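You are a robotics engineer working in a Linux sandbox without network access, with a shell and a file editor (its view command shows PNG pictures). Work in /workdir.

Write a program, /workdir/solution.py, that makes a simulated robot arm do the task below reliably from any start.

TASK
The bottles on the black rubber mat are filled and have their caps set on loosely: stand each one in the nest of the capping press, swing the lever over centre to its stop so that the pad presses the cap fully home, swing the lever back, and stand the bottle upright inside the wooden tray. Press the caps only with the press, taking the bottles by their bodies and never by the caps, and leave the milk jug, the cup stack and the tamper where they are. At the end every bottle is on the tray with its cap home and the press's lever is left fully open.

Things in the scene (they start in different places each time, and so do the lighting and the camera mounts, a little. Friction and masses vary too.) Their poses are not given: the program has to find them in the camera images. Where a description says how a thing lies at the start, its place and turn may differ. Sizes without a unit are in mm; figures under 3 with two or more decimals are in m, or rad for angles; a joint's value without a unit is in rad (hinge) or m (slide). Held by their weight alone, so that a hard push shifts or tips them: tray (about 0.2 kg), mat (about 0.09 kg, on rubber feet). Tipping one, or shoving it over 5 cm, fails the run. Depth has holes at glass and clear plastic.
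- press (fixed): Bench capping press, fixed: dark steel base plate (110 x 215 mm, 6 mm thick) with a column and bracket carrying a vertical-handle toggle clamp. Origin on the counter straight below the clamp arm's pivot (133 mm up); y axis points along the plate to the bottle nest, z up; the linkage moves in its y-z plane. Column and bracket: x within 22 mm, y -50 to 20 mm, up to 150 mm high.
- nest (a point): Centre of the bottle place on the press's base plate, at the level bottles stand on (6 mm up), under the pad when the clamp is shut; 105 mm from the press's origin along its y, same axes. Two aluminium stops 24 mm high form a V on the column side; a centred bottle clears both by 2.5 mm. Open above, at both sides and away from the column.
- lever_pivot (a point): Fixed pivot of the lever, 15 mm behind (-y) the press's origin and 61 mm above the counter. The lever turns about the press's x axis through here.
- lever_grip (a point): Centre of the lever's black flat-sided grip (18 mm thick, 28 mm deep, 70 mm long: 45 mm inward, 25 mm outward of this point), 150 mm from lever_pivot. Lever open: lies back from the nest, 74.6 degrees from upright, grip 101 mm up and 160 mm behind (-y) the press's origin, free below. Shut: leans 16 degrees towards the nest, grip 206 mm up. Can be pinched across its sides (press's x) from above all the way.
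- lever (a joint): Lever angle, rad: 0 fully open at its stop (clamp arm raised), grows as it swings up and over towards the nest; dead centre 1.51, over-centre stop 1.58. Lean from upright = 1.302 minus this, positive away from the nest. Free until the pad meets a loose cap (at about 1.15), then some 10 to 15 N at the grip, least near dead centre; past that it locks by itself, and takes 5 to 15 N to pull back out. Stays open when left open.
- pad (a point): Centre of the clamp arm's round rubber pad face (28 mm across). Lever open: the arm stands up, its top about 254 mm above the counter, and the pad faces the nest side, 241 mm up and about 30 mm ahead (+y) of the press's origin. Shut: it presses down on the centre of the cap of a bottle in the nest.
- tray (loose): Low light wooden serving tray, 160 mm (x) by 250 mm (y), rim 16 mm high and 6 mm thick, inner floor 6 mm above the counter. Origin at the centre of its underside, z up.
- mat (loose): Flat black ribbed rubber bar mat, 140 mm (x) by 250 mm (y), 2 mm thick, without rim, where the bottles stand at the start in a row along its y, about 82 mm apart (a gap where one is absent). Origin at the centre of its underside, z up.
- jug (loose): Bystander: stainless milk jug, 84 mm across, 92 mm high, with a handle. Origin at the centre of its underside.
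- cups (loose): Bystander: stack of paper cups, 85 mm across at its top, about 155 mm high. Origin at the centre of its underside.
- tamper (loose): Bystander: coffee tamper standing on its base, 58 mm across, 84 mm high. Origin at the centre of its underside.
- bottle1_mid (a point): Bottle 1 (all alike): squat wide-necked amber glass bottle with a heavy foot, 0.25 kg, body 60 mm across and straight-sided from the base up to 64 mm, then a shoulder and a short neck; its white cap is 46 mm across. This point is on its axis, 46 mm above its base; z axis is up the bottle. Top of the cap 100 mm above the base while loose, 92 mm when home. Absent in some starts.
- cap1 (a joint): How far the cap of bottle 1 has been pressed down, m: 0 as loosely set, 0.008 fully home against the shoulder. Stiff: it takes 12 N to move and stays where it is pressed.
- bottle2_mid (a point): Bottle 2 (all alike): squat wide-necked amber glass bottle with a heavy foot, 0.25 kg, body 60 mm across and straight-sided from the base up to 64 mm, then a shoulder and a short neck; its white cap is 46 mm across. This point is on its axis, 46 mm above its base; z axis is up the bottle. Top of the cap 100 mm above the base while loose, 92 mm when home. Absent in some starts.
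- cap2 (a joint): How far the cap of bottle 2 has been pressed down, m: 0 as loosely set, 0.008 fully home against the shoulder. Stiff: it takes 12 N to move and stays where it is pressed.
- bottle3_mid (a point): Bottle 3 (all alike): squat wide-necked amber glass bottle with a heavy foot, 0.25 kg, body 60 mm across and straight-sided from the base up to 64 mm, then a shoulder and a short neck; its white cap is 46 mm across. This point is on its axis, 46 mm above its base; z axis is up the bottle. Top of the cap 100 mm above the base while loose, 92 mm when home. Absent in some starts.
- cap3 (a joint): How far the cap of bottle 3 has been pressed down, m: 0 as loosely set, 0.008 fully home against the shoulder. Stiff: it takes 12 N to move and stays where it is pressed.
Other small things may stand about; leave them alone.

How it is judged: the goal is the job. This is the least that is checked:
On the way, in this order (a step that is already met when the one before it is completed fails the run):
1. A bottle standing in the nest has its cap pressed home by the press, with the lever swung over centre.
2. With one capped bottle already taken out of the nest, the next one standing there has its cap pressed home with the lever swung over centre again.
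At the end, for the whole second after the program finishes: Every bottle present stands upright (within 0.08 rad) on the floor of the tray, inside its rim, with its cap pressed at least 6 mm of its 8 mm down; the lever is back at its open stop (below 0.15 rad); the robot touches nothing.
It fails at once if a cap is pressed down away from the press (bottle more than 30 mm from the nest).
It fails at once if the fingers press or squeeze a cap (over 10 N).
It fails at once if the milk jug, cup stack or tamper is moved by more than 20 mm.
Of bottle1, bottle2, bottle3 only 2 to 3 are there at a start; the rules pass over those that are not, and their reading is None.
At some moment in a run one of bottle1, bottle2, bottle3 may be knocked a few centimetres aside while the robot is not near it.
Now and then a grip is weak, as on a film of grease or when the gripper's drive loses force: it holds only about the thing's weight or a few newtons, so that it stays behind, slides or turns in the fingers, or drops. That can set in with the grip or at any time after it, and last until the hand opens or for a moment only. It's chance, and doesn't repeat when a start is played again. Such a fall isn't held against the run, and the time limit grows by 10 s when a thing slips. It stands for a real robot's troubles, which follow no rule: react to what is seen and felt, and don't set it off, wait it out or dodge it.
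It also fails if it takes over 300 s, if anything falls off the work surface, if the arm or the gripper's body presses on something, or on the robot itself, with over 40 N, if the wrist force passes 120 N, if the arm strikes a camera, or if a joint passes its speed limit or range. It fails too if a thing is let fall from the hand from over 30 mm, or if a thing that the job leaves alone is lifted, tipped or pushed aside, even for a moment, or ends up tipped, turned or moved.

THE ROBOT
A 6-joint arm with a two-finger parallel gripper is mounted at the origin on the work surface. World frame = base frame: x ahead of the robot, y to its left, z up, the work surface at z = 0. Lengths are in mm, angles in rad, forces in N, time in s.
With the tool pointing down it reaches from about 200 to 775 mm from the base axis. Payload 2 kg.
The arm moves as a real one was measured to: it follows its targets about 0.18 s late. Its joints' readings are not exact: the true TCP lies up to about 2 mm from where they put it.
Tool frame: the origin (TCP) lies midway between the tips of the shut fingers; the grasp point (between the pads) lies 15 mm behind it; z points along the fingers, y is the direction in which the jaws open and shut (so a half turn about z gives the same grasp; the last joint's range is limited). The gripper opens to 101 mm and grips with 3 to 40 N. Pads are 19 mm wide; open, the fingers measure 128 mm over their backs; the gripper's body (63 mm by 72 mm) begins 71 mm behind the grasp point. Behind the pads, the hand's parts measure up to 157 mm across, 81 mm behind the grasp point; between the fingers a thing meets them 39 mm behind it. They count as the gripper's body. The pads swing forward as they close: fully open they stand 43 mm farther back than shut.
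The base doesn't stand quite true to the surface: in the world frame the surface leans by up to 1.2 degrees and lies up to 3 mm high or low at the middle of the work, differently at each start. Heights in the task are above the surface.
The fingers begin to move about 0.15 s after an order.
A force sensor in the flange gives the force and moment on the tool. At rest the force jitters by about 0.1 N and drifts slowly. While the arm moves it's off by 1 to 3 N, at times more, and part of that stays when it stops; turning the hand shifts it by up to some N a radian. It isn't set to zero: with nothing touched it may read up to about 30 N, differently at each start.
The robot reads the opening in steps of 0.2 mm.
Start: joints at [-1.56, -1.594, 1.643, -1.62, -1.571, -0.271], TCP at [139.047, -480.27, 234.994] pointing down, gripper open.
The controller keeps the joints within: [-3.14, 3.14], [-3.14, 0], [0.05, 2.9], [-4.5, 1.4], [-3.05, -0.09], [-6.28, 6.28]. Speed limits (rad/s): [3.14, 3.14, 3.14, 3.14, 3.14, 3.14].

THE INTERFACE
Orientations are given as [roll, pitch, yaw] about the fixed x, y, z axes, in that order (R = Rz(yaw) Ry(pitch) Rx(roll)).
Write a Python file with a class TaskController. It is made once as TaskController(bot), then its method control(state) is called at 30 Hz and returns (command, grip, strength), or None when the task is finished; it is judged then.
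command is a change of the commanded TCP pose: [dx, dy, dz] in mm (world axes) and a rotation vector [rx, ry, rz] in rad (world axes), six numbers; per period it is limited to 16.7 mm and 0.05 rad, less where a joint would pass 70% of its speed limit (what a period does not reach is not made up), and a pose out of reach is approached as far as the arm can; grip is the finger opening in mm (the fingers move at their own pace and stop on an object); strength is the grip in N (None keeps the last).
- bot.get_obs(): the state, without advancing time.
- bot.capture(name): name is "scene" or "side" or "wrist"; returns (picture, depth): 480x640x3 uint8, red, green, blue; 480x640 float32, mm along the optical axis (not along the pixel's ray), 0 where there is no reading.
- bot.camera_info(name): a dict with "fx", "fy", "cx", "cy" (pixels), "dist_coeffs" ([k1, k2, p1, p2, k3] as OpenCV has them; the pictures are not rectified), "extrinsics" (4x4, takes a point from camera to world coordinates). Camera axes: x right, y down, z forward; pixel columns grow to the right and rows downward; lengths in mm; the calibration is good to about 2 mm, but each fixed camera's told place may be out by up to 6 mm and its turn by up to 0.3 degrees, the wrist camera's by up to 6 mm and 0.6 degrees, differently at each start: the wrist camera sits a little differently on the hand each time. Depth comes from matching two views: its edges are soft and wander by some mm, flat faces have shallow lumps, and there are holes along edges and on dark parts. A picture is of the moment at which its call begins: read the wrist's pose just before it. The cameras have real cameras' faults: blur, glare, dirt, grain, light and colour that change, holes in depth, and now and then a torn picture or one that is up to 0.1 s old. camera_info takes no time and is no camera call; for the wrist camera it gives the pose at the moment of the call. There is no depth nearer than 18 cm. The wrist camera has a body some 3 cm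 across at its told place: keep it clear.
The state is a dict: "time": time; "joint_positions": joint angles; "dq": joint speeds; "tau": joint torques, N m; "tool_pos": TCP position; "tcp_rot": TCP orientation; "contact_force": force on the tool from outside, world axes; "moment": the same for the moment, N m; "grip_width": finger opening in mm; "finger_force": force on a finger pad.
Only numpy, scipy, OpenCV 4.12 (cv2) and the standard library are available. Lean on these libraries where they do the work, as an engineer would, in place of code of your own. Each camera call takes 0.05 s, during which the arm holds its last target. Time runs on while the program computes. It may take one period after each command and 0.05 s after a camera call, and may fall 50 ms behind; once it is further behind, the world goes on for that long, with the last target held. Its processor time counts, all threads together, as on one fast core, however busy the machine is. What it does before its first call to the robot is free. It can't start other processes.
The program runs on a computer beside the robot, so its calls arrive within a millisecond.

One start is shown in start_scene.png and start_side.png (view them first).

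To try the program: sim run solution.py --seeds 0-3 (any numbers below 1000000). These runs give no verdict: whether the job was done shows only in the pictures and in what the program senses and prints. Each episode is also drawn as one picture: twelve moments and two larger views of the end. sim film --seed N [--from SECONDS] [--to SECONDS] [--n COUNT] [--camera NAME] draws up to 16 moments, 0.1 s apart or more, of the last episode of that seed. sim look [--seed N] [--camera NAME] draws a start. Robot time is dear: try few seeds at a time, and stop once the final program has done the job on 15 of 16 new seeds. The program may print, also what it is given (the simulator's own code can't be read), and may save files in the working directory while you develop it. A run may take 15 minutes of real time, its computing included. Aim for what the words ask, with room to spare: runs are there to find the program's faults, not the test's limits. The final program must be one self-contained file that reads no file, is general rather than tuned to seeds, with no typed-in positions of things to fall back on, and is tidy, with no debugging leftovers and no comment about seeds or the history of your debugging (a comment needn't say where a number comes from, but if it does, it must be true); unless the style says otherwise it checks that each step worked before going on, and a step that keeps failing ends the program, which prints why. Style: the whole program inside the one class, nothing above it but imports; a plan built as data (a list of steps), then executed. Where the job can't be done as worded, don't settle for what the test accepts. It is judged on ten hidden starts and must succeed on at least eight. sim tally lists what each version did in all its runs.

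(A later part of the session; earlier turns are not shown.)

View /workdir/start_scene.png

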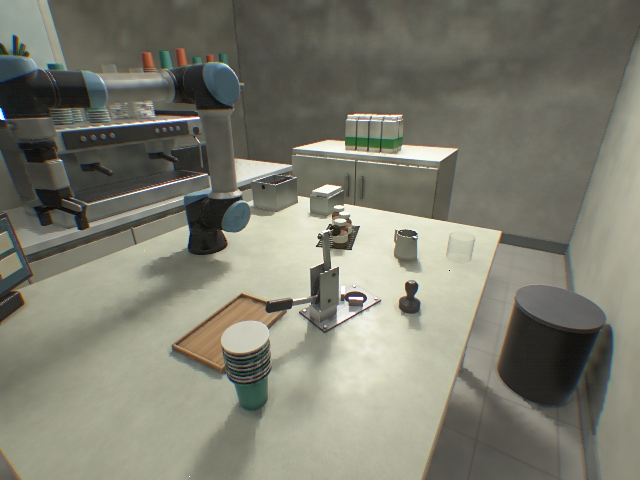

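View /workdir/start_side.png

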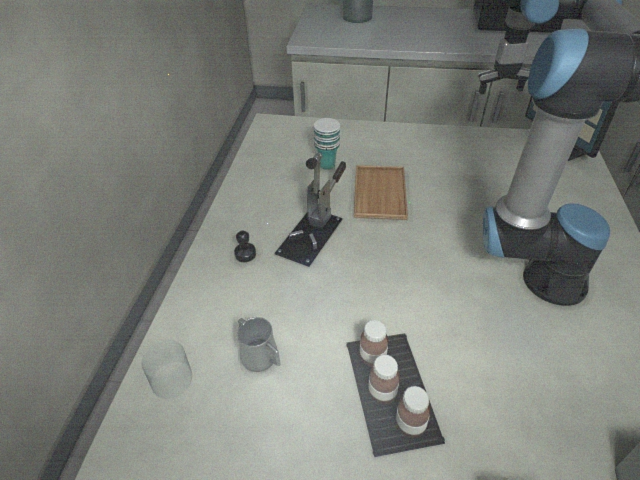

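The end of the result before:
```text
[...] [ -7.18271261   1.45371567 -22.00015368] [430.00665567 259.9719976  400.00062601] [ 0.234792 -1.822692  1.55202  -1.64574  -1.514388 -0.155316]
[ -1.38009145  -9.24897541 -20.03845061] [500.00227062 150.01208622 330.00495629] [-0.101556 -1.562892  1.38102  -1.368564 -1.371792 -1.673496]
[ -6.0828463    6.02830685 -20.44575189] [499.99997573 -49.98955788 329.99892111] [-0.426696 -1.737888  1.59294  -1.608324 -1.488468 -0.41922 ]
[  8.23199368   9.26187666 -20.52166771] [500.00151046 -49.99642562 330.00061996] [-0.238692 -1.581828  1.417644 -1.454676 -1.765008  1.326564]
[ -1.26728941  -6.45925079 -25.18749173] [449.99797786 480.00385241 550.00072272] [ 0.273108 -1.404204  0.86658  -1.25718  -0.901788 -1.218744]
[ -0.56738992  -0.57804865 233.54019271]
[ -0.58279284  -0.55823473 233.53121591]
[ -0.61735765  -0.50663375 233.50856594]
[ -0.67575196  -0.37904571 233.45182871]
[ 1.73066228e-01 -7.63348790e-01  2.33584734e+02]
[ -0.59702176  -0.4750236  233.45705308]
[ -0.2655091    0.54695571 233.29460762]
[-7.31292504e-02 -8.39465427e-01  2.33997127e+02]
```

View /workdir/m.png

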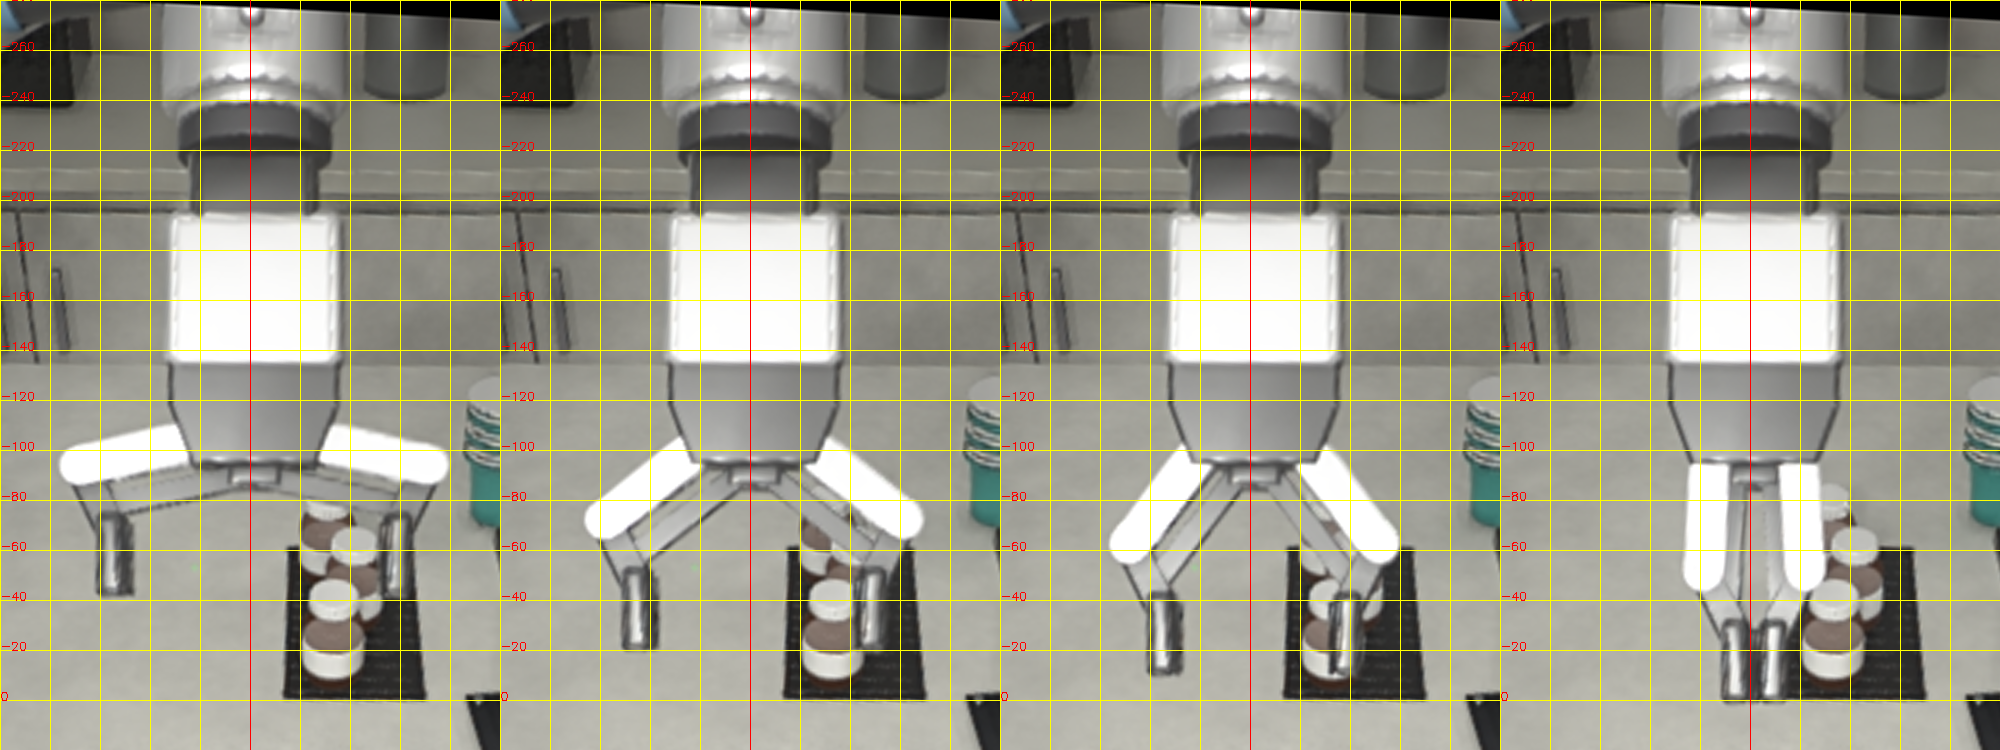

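```bash
cd /workdir; cat > probe2.py <<'E'
import numpy as np, pickle, os, cv2
from scipy.spatial.transform import Rotation as Rot
from scipy import ndimage
class TaskController:
    TOOL=np.array([[0,1,0,0],[-1,0,0,0],[0,0,1,233.5],[0,0,0,1.]])
    DH=[(162.5,0,np.pi/2),(0,-425,0),(0,-392.2,0),(133.3,0,np.pi/2),(99.7,0,-np.pi/2),(99.6,0,0)]
    def __init__(s, bot):
        s.bot=bot; st=bot.get_obs(); s.T=s.tcp(st); s.q=s.ik(s.T); print(s.q,st['joint_positions']); s.g=101; s.data=[]
        s.gen=s.run()
    def tcp(s,st):
        T=np.eye(4);T[:3,:3]=Rot.from_euler('xyz',st['tcp_rot']).as_matrix();T[:3,3]=st['tool_pos'];return T
    def fk(s,q):
        T=np.diag([-1.,-1,1,1])
        for t,(d,a,al) in zip(q,s.DH):
            c,sn,ca,sa=np.cos(t),np.sin(t),np.cos(al),np.sin(al)
            T=T@np.array([[c,-sn*ca,sn*sa,a*c],[sn,c*ca,-c*sa,a*sn],[0,sa,ca,d],[0,0,0,1]])
        return T@s.TOOL
    def ik(s,T):
        F=T@np.linalg.inv(s.TOOL);x,y,z,p=F[:3].T;W=p-99.6*z
        q1=np.arctan2(W[1],W[0])-np.arcsin(133.3/np.hypot(W[0],W[1]));n=np.array([-np.sin(q1),np.cos(q1),0]);e=np.array([np.cos(q1),np.sin(q1),0])
        q5=-np.arccos(z@n);q6=np.arctan2(y@n,-x@n);z4=-(np.sin(q6)*x+np.cos(q6)*y);P=W-99.7*z4
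        u,v=P@e,162.5-P[2];q3=np.arccos((u*u+v*v-425**2-392.2**2)/(2*425*392.2));q2=np.arctan2(v,u)-np.arctan2(392.2*np.sin(q3),425+392.2*np.cos(q3))
        q4=(np.arctan2(-z4@e,-z4[2])-q2-q3+4.7)%(2*np.pi)-4.7
        return np.array([q1,q2,q3,q4,q5,q6])
    def control(s, st):
        s.st=st
        c=next(s.gen,None)
        return None if c is None else (c,s.g,20)
    def wait(s,t):
        for _ in range(int(t*30)): yield np.zeros(6)
    def move(s,T):
        q=s.ik(T)
        if np.isnan(q).any(): print('unreach');return
        n=int(max(abs(q-s.q).max()/0.03,np.linalg.norm(T[:3,3]-s.T[:3,3])/8,15));q0=s.q
        for k in 0.5-0.5*np.cos(np.linspace(0,np.pi,n+1))[1:]:
            N=s.fk(q0+(q-q0)*k);yield np.r_[N[:3,3]-s.T[:3,3],Rot.from_matrix(N[:3,:3]@s.T[:3,:3].T).as_rotvec()];s.T=N
        s.q=q
        yield from s.wait(0.55)
        print(round(s.st['time'],1),q.round(2),(s.st['tool_pos']-s.T[:3,3]).round(2),T[2,3].round())
    def snap(s,n,tag=''):
        st=s.bot.get_obs(); ci=s.bot.camera_info(n); im,d=s.bot.capture(n)
        s.data.append(dict(n=n,st=st,ci=ci,im=im,d=d,tag=tag))
    def cloud(s,r):
        ci=r['ci'];u,v=np.meshgrid(np.arange(640),np.arange(480));P=np.dstack([(u-ci['cx'])/ci['fx'],(v-ci['cy'])/ci['fy'],u*0+1])*r['d'][...,None]
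        E=ci['extrinsics'];return (P@E[:3,:3].T+E[:3,3])[r['d']>0]
    def view(s,p,yaw,t,dist):
        T=np.eye(4);T[:3,:3]=(Rot.from_euler('z',yaw)*Rot.from_euler('y',-t)*Rot.from_euler('x',np.pi)).as_matrix()
        C=T@s.X;ray=C[:3,:3]@[0,-0.12,1];T[:3,3]=np.array(p)-dist*ray-C[:3,3];return T
    def run(s):
        s.X=np.linalg.inv(s.T)@s.bot.camera_info('wrist')['extrinsics']
        for n in ('scene','side'): s.snap(n)
        for b in (-0.75,-0.25,0.25,0.75):
            yield from s.move(s.view((520*np.cos(b),520*np.sin(b),0),b,0.25,660)); s.snap('wrist')
        P=np.vstack([s.cloud(r) for r in s.data[2:]]);r=np.hypot(P[:,0],P[:,1]);P=P[(r>300)&(r<800)&(abs(P[:,1])<450)&(P[:,0]>250)]
        top=np.median(P[(P[:,2]>215)&(P[:,2]<275)],0);print(top)
        for yaw,t in ((1.57,0.3),(0,0.15),(-1.57,0.3),(-2.6,0.3)):
            yield from s.move(s.view((top[0],top[1],40),yaw,t,480)); s.snap('wrist')
        yield from s.move(s.view((top[0],top[1]+80,30),-1.57,0.95,480)); s.snap('wrist')
        k=0
        while os.path.exists(f'd/{k}.pkl'):k+=1
        pickle.dump(s.data,open(f'd/{k}.pkl','wb')); print(k)
E
for s in 3 4 5 6; do sim run probe2.py --seeds $s; done
```

```text
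seed 3: ran (19.57 s, 0.06 s of it while the program computed)
  peaks (forces smoothed over 0.04 s; joint_speed as a share of its limit): {'wrist_N': 1.6, 'joint_speed': 0.45}
  printed:
    [-1.55884711 -1.59321942  1.64244802 -1.62002859 -1.57080001 -0.26984311] [-1.5603   -1.5939    1.6434   -1.6203   -1.5708   -0.271296]
    2.2 [-1.03 -1.65  1.16 -1.32 -1.5  -0.27] [-0.03 -0.03 -0.03] 471.0
    3.8 [-0.53 -1.65  1.16 -1.32 -1.5  -0.27] [-0.02 -0.08  0.01] 471.0
    5.4 [-0.03 -1.65  1.16 -1.32 -1.5  -0.27] [ 0.02 -0.08  0.  ] 471.0
    7.0 [ 0.47 -1.65  1.16 -1.32 -1.5  -0.27] [ 0.06 -0.06  0.  ] 471.0
    [567.23627296 -18.92437094 247.43884611]
    9.7 [-0.5  -1.4   1.19 -1.21 -1.31 -2.09] [0.   0.05 0.01] 329.0
    12.3 [-0.26 -1.52  1.36 -1.56 -1.53 -0.26] [-0. -0.  0.] 331.0
    14.8 [-0.03 -1.35  1.17 -1.4  -1.87  1.53] [ 0.    0.   -0.01] 329.0
    16.4 [-0.14 -1.04  0.67 -0.97 -1.76  2.48] [ 0.02  0.   -0.01] 329.0
    18.2 [ 0.57 -0.75  0.65 -0.82 -2.32  2.41] [ 0.   -0.07 -0.  ] 240.0
    1
seed 3 drawn, picture: /workdir/pics/film_3_3.png
1 run
seed 4: ran (16.08 s)
  peaks (forces smoothed over 0.04 s; joint_speed as a share of its limit): {'wrist_N': 1.04, 'joint_speed': 0.44}
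  printed:
    /workdir/probe2.py:22: RuntimeWarning: invalid value encountered in arccos
      u,v=P@e,162.5-P[2];q3=np.arccos((u*u+v*v-425**2-392.2**2)/(2*425*392.2));q2=np.arctan2(v,u)-np.arctan2(392.2*np.sin(q3),425+392.2*np.cos(q3))
    [-1.55884711 -1.59321942  1.64244802 -1.62002859 -1.57080001 -0.26984311] [-1.5603   -1.5939    1.6434   -1.6203   -1.5708   -0.271296]
    2.2 [-1.03 -1.65  1.16 -1.32 -1.5  -0.27] [-0.03 -0.04 -0.03] 471.0
    3.8 [-0.53 -1.65  1.16 -1.32 -1.5  -0.27] [-0.02 -0.08  0.  ] 471.0
    5.4 [-0.03 -1.65  1.16 -1.32 -1.5  -0.27] [ 0.02 -0.09  0.01] 471.0
    7.0 [ 0.47 -1.65  1.16 -1.32 -1.5  -0.27] [ 0.06 -0.06 -0.01] 471.0
    [654.94007077  48.77158295 240.95360725]
    9.5 [-0.34 -1.21  0.96 -1.22 -1.29 -1.92] [-0.01  0.05  0.01] 329.0
    12.1 [-0.11 -1.28  1.09 -1.53 -1.55 -0.11] [-0.01 -0.   -0.  ] 331.0
    14.6 [ 0.07 -1.06  0.75 -1.25 -1.87  1.64] [ 0. -0. -0.] 329.0
    unreach
    unreach
    2
seed 4 drawn, picture: /workdir/pics/film_4_4.png
1 run
seed 5: ran (16.03 s, 0.12 s of it while the program computed)
  peaks (forces smoothed over 0.04 s; joint_speed as a share of its limit): {'wrist_N': 1.04, 'joint_speed': 0.45}
  printed:
    /workdir/probe2.py:22: RuntimeWarning: invalid value encountered in arccos
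      u,v=P@e,162.5-P[2];q3=np.arccos((u*u+v*v-425**2-392.2**2)/(2*425*392.2));q2=np.arctan2(v,u)-np.arctan2(392.2*np.sin(q3),425+392.2*np.cos(q3))
    [-1.55884711 -1.59321942  1.64244802 -1.62002859 -1.57080001 -0.26985511] [-1.5603   -1.5939    1.6434   -1.6203   -1.5708   -0.271308]
    2.2 [-1.03 -1.65  1.16 -1.32 -1.5  -0.27] [-0.03 -0.04 -0.04] 471.0
    3.8 [-0.53 -1.65  1.16 -1.32 -1.5  -0.27] [-0.02 -0.08 -0.  ] 471.0
    5.4 [-0.03 -1.65  1.16 -1.32 -1.5  -0.27] [ 0.02 -0.08 -0.  ] 471.0
    7.0 [ 0.47 -1.65  1.16 -1.32 -1.5  -0.27] [ 0.06 -0.06 -0.  ] 471.0
    [622.74791775  84.33132419 242.29484413]
    9.5 [-0.3  -1.31  1.09 -1.26 -1.28 -1.88] [-0.01  0.05  0.01] 329.0
    12.1 [-0.06 -1.35  1.18 -1.55 -1.56 -0.05] [-0. -0. -0.] 331.0
    14.6 [ 0.13 -1.12  0.85 -1.26 -1.87  1.7 ] [-0.   -0.   -0.01] 329.0
    unreach
    unreach
    3
seed 5 drawn, picture: /workdir/pics/film_5_5.png
1 run
seed 6: ran (16.25 s)
  peaks (forces smoothed over 0.04 s; joint_speed as a share of its limit): {'wrist_N': 1.04, 'joint_speed': 0.44}
  printed:
    /workdir/probe2.py:22: RuntimeWarning: invalid value encountered in arccos
      u,v=P@e,162.5-P[2];q3=np.arccos((u*u+v*v-425**2-392.2**2)/(2*425*392.2));q2=np.arctan2(v,u)-np.arctan2(392.2*np.sin(q3),425+392.2*np.cos(q3))
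    [-1.55884711 -1.59321942  1.64244802 -1.62002859 -1.57080001 -0.26984311] [-1.5603   -1.5939    1.6434   -1.6203   -1.5708   -0.271296]
    2.2 [-1.03 -1.65  1.16 -1.32 -1.5  -0.27] [-0.03 -0.04 -0.04] 471.0
    3.8 [-0.53 -1.65  1.16 -1.32 -1.5  -0.27] [-0.02 -0.08  0.01] 471.0
    5.4 [-0.03 -1.65  1.16 -1.32 -1.5  -0.27] [ 0.03 -0.09 -0.  ] 471.0
    7.0 [ 0.47 -1.65  1.16 -1.32 -1.5  -0.27] [ 0.06 -0.06  0.  ] 471.0
    [663.3374549   2.7829001 248.6249744]
    9.7 [-0.4  -1.16  0.88 -1.17 -1.3  -1.99] [-0.01  0.05  0.  ] 329.0
    12.3 [-0.18 -1.27  1.07 -1.52 -1.54 -0.18] [-0.01 -0.    0.  ] 331.0
    14.8 [ 0.   -1.07  0.78 -1.28 -1.87  1.57] [ 0. -0.  0.] 329.0
    unreach
    unreach
    4
seed 6 drawn, picture: /workdir/pics/film_6_6.png
1 run
```

```bash
cd /workdir; python3 show.py d/1.pkl 2 3 4 5; cp m.png m1.png; python3 show.py d/1.pkl 6 8 10; cp m.png m2.png;  python3 show.py d/2.pkl 1 5 8; cp m.png m3.png; python3 show.py d/3.pkl 4 6 8; cp m.png m4.png
```

View /workdir/m1.png

View /workdir/m2.png

View /workdir/m3.png

View /workdir/m4.png

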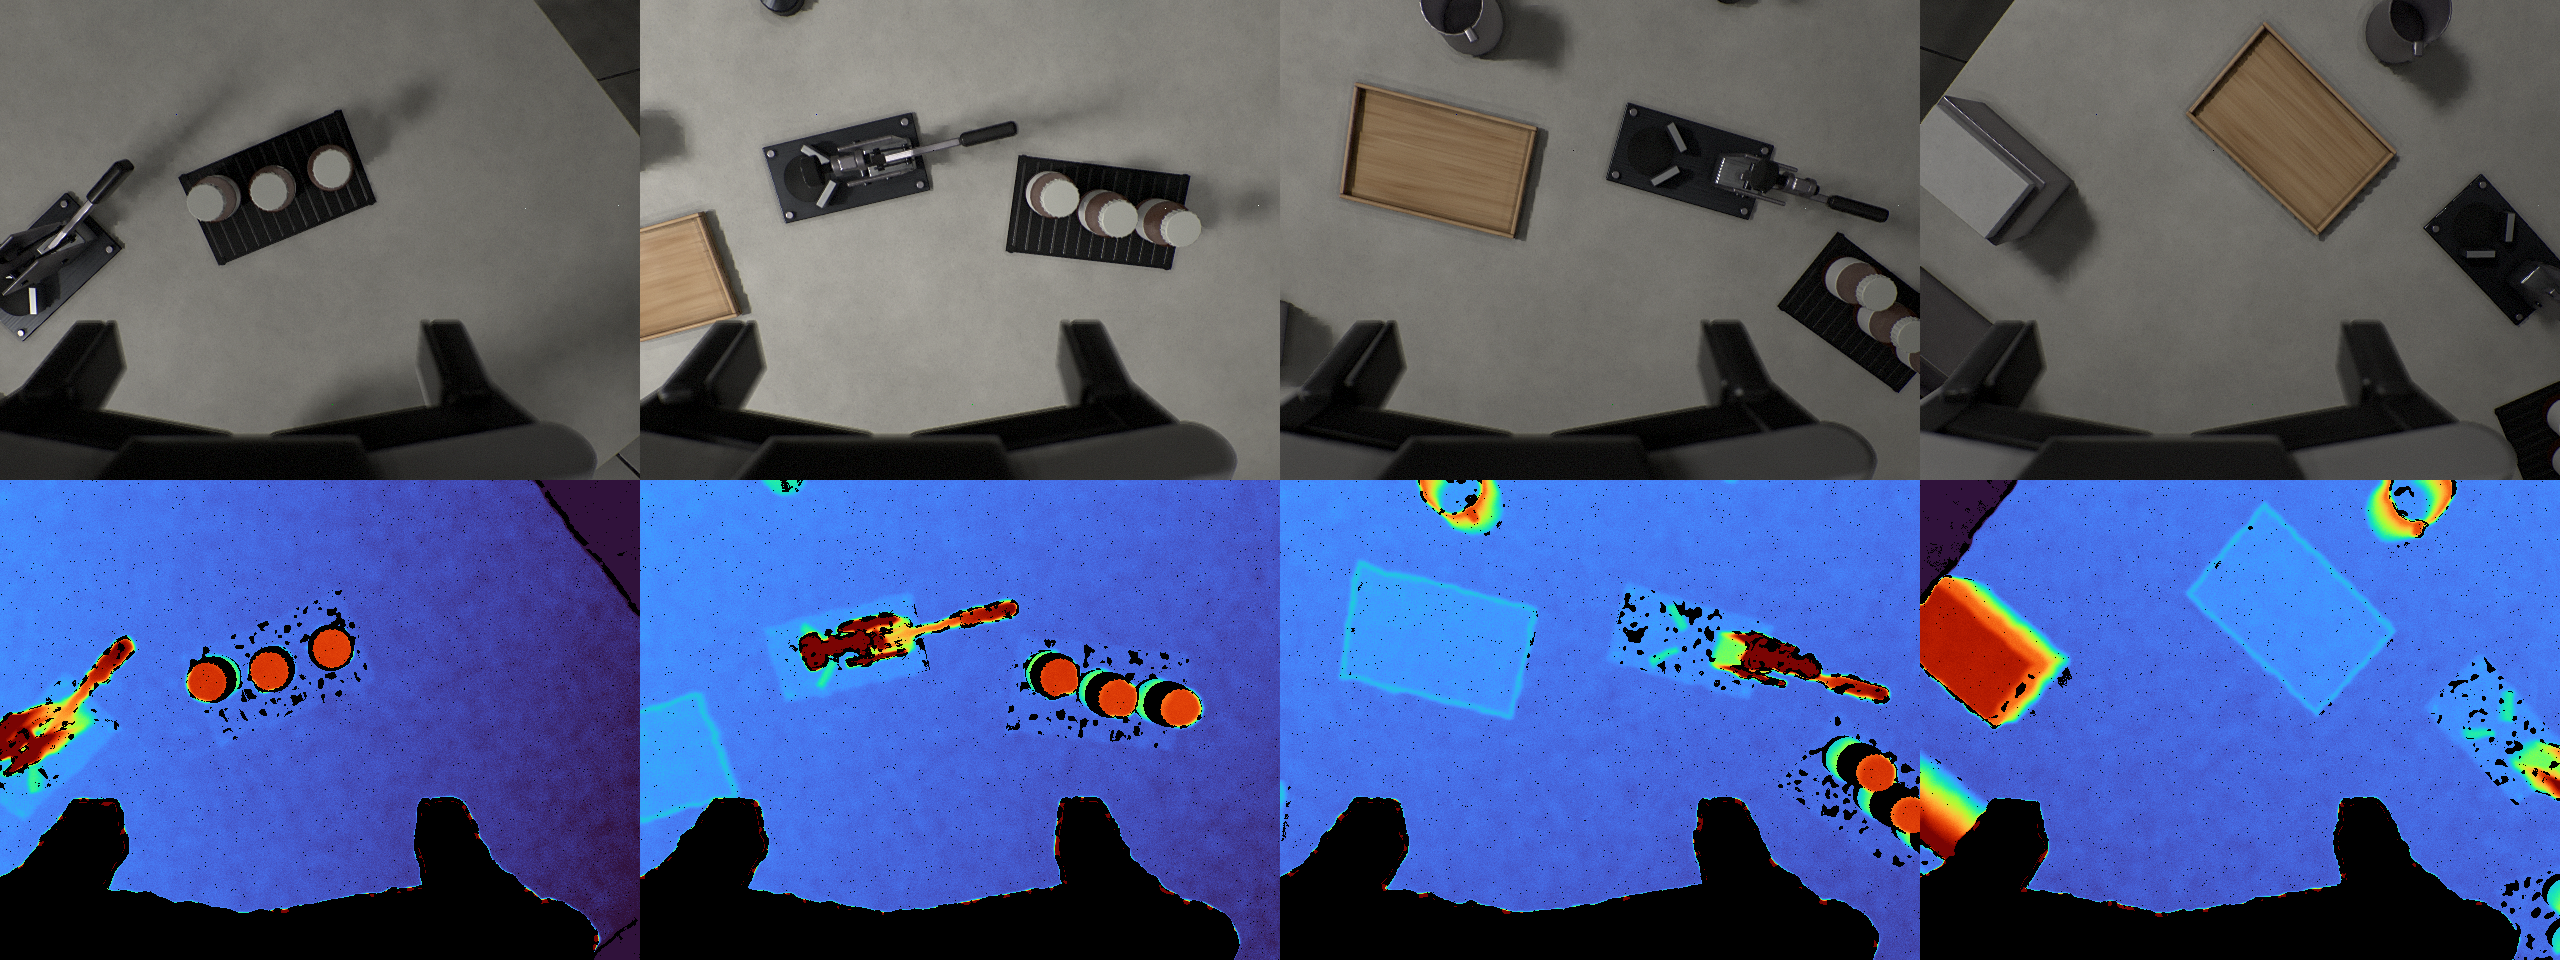

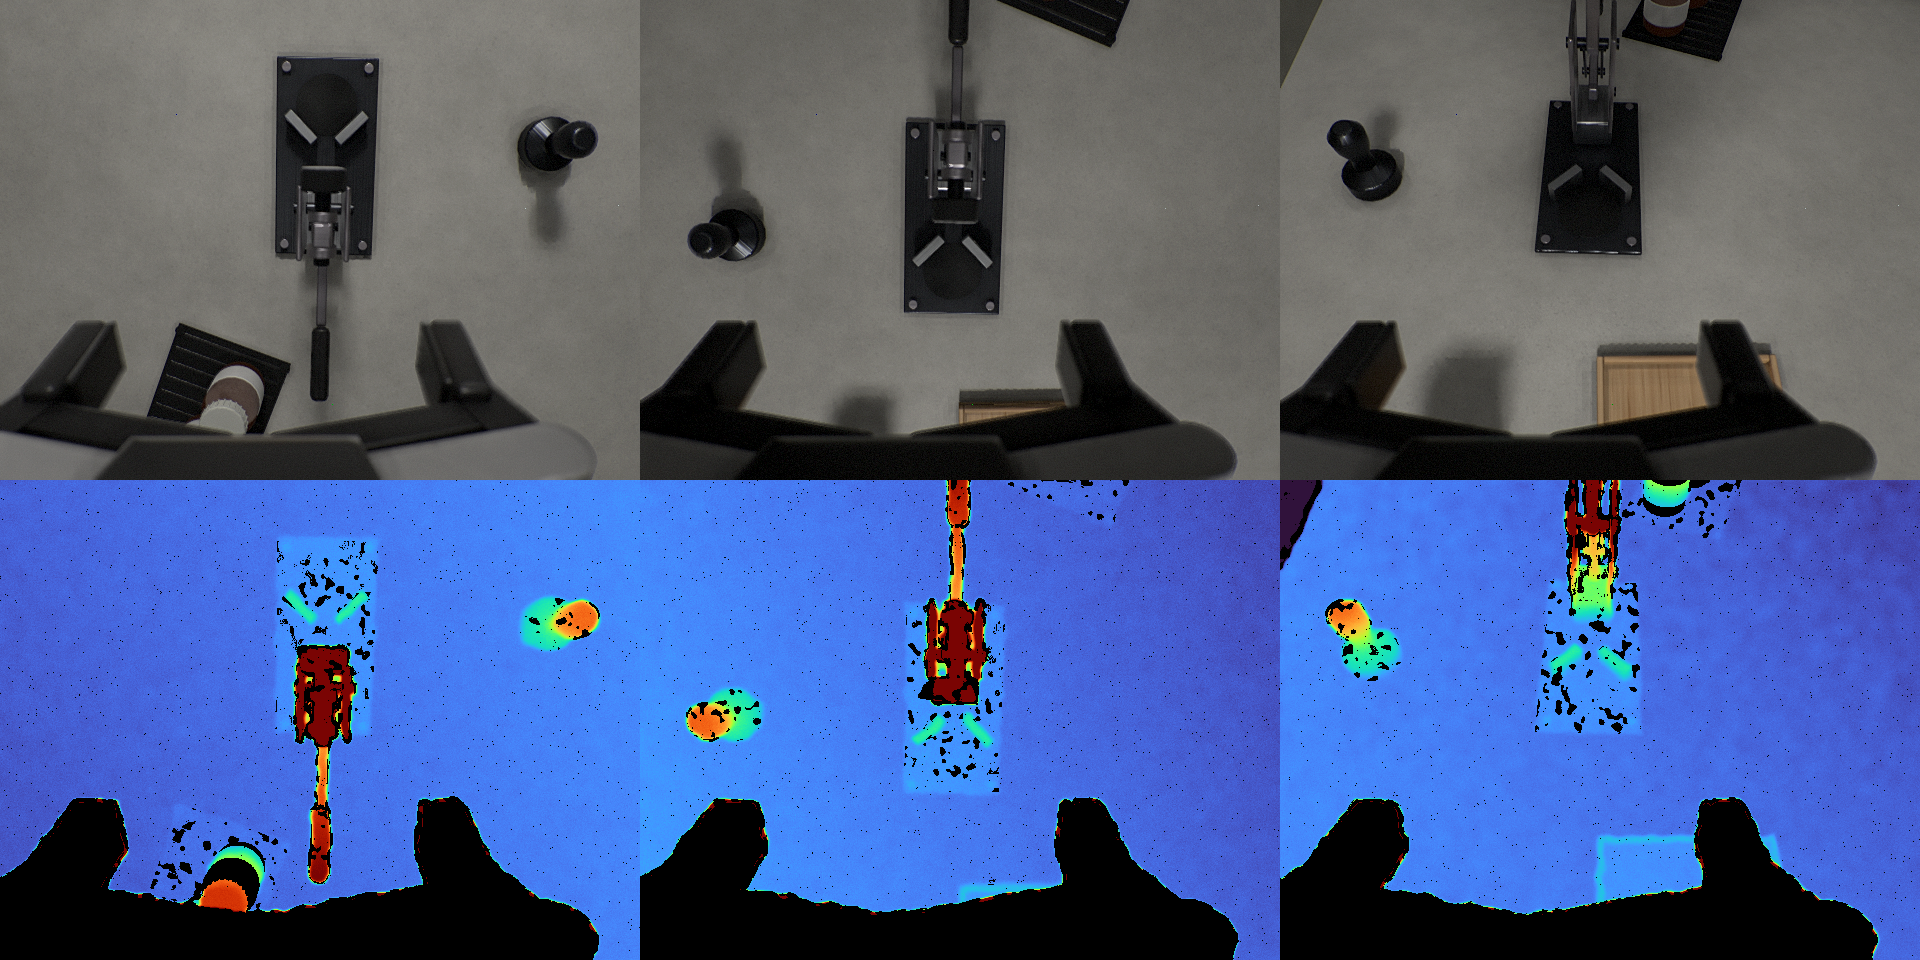

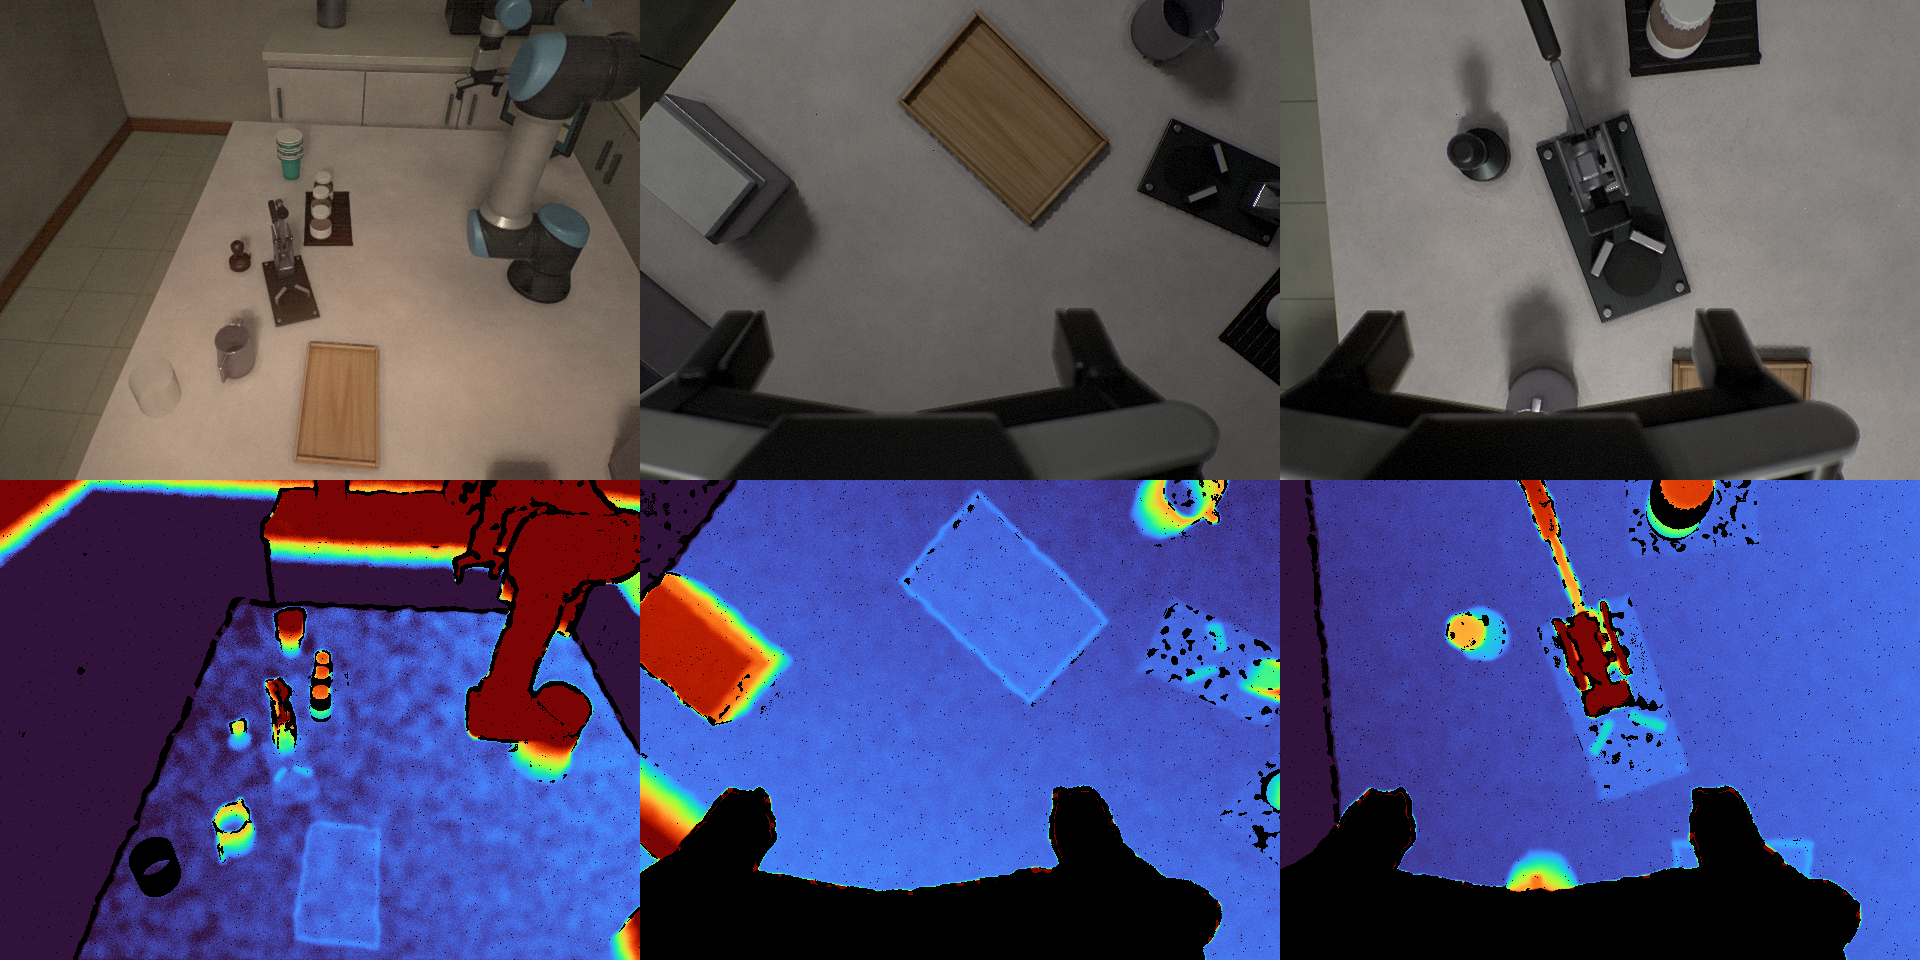

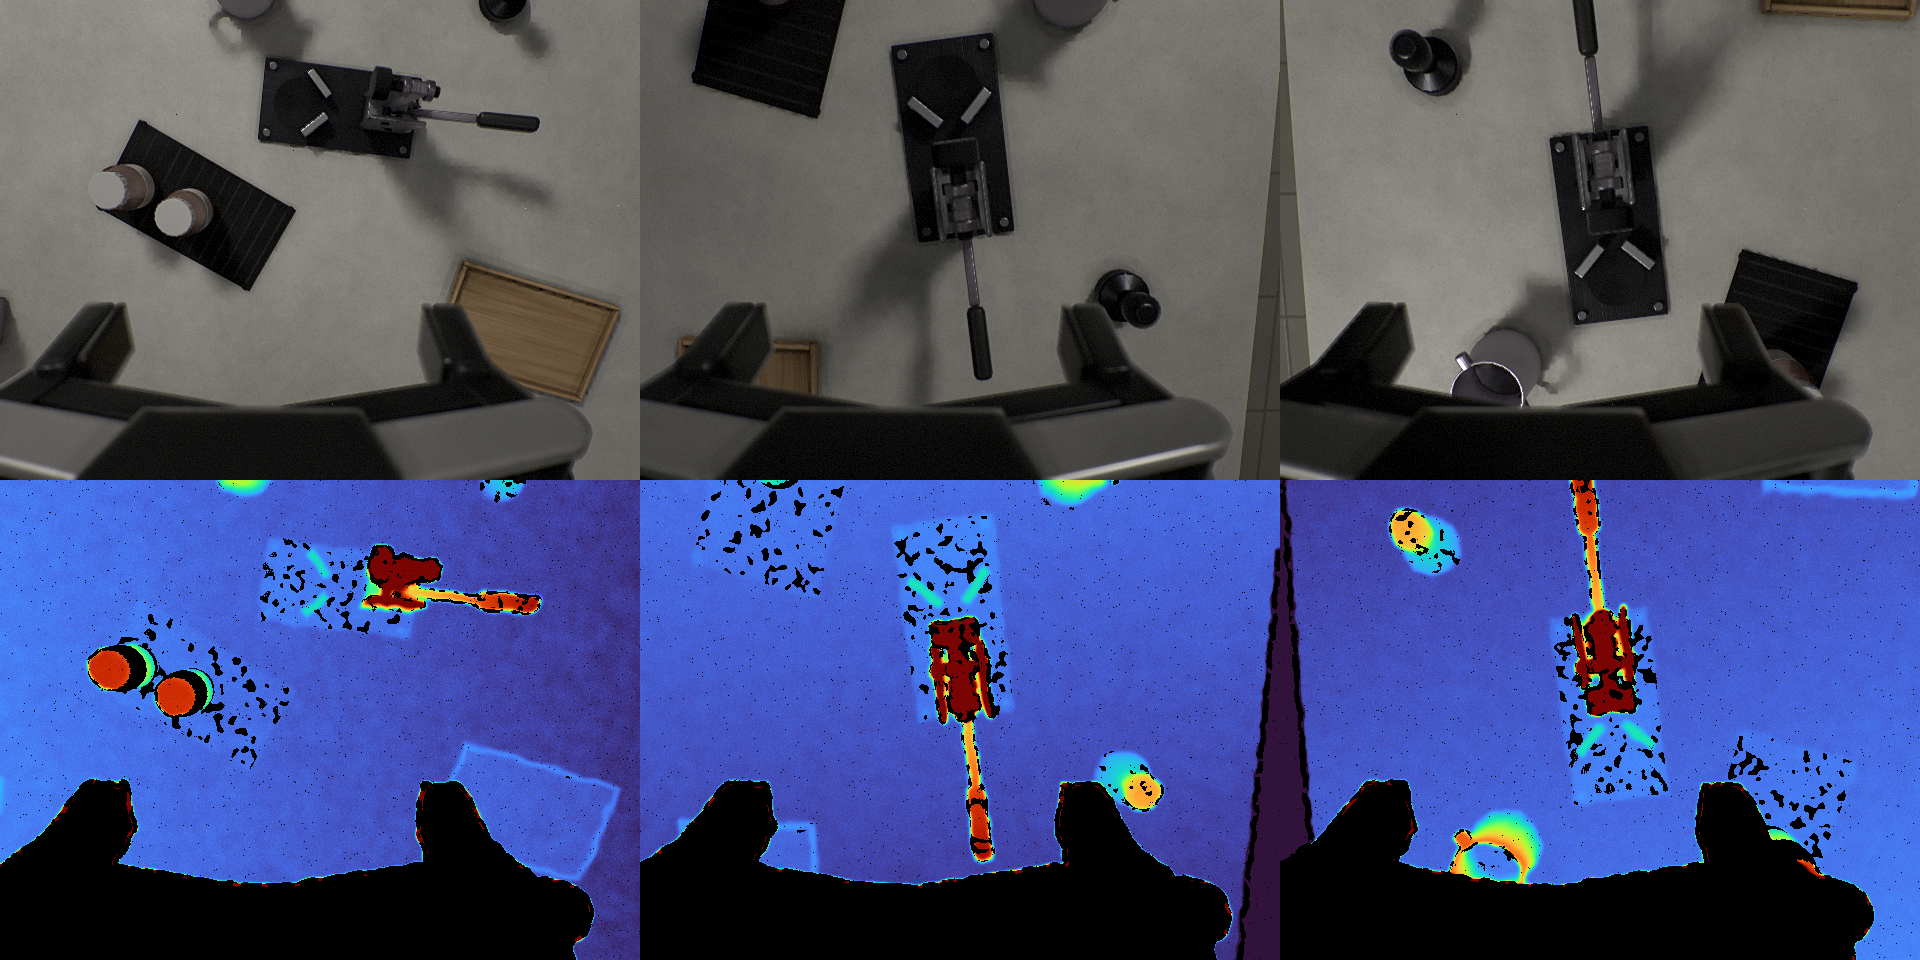

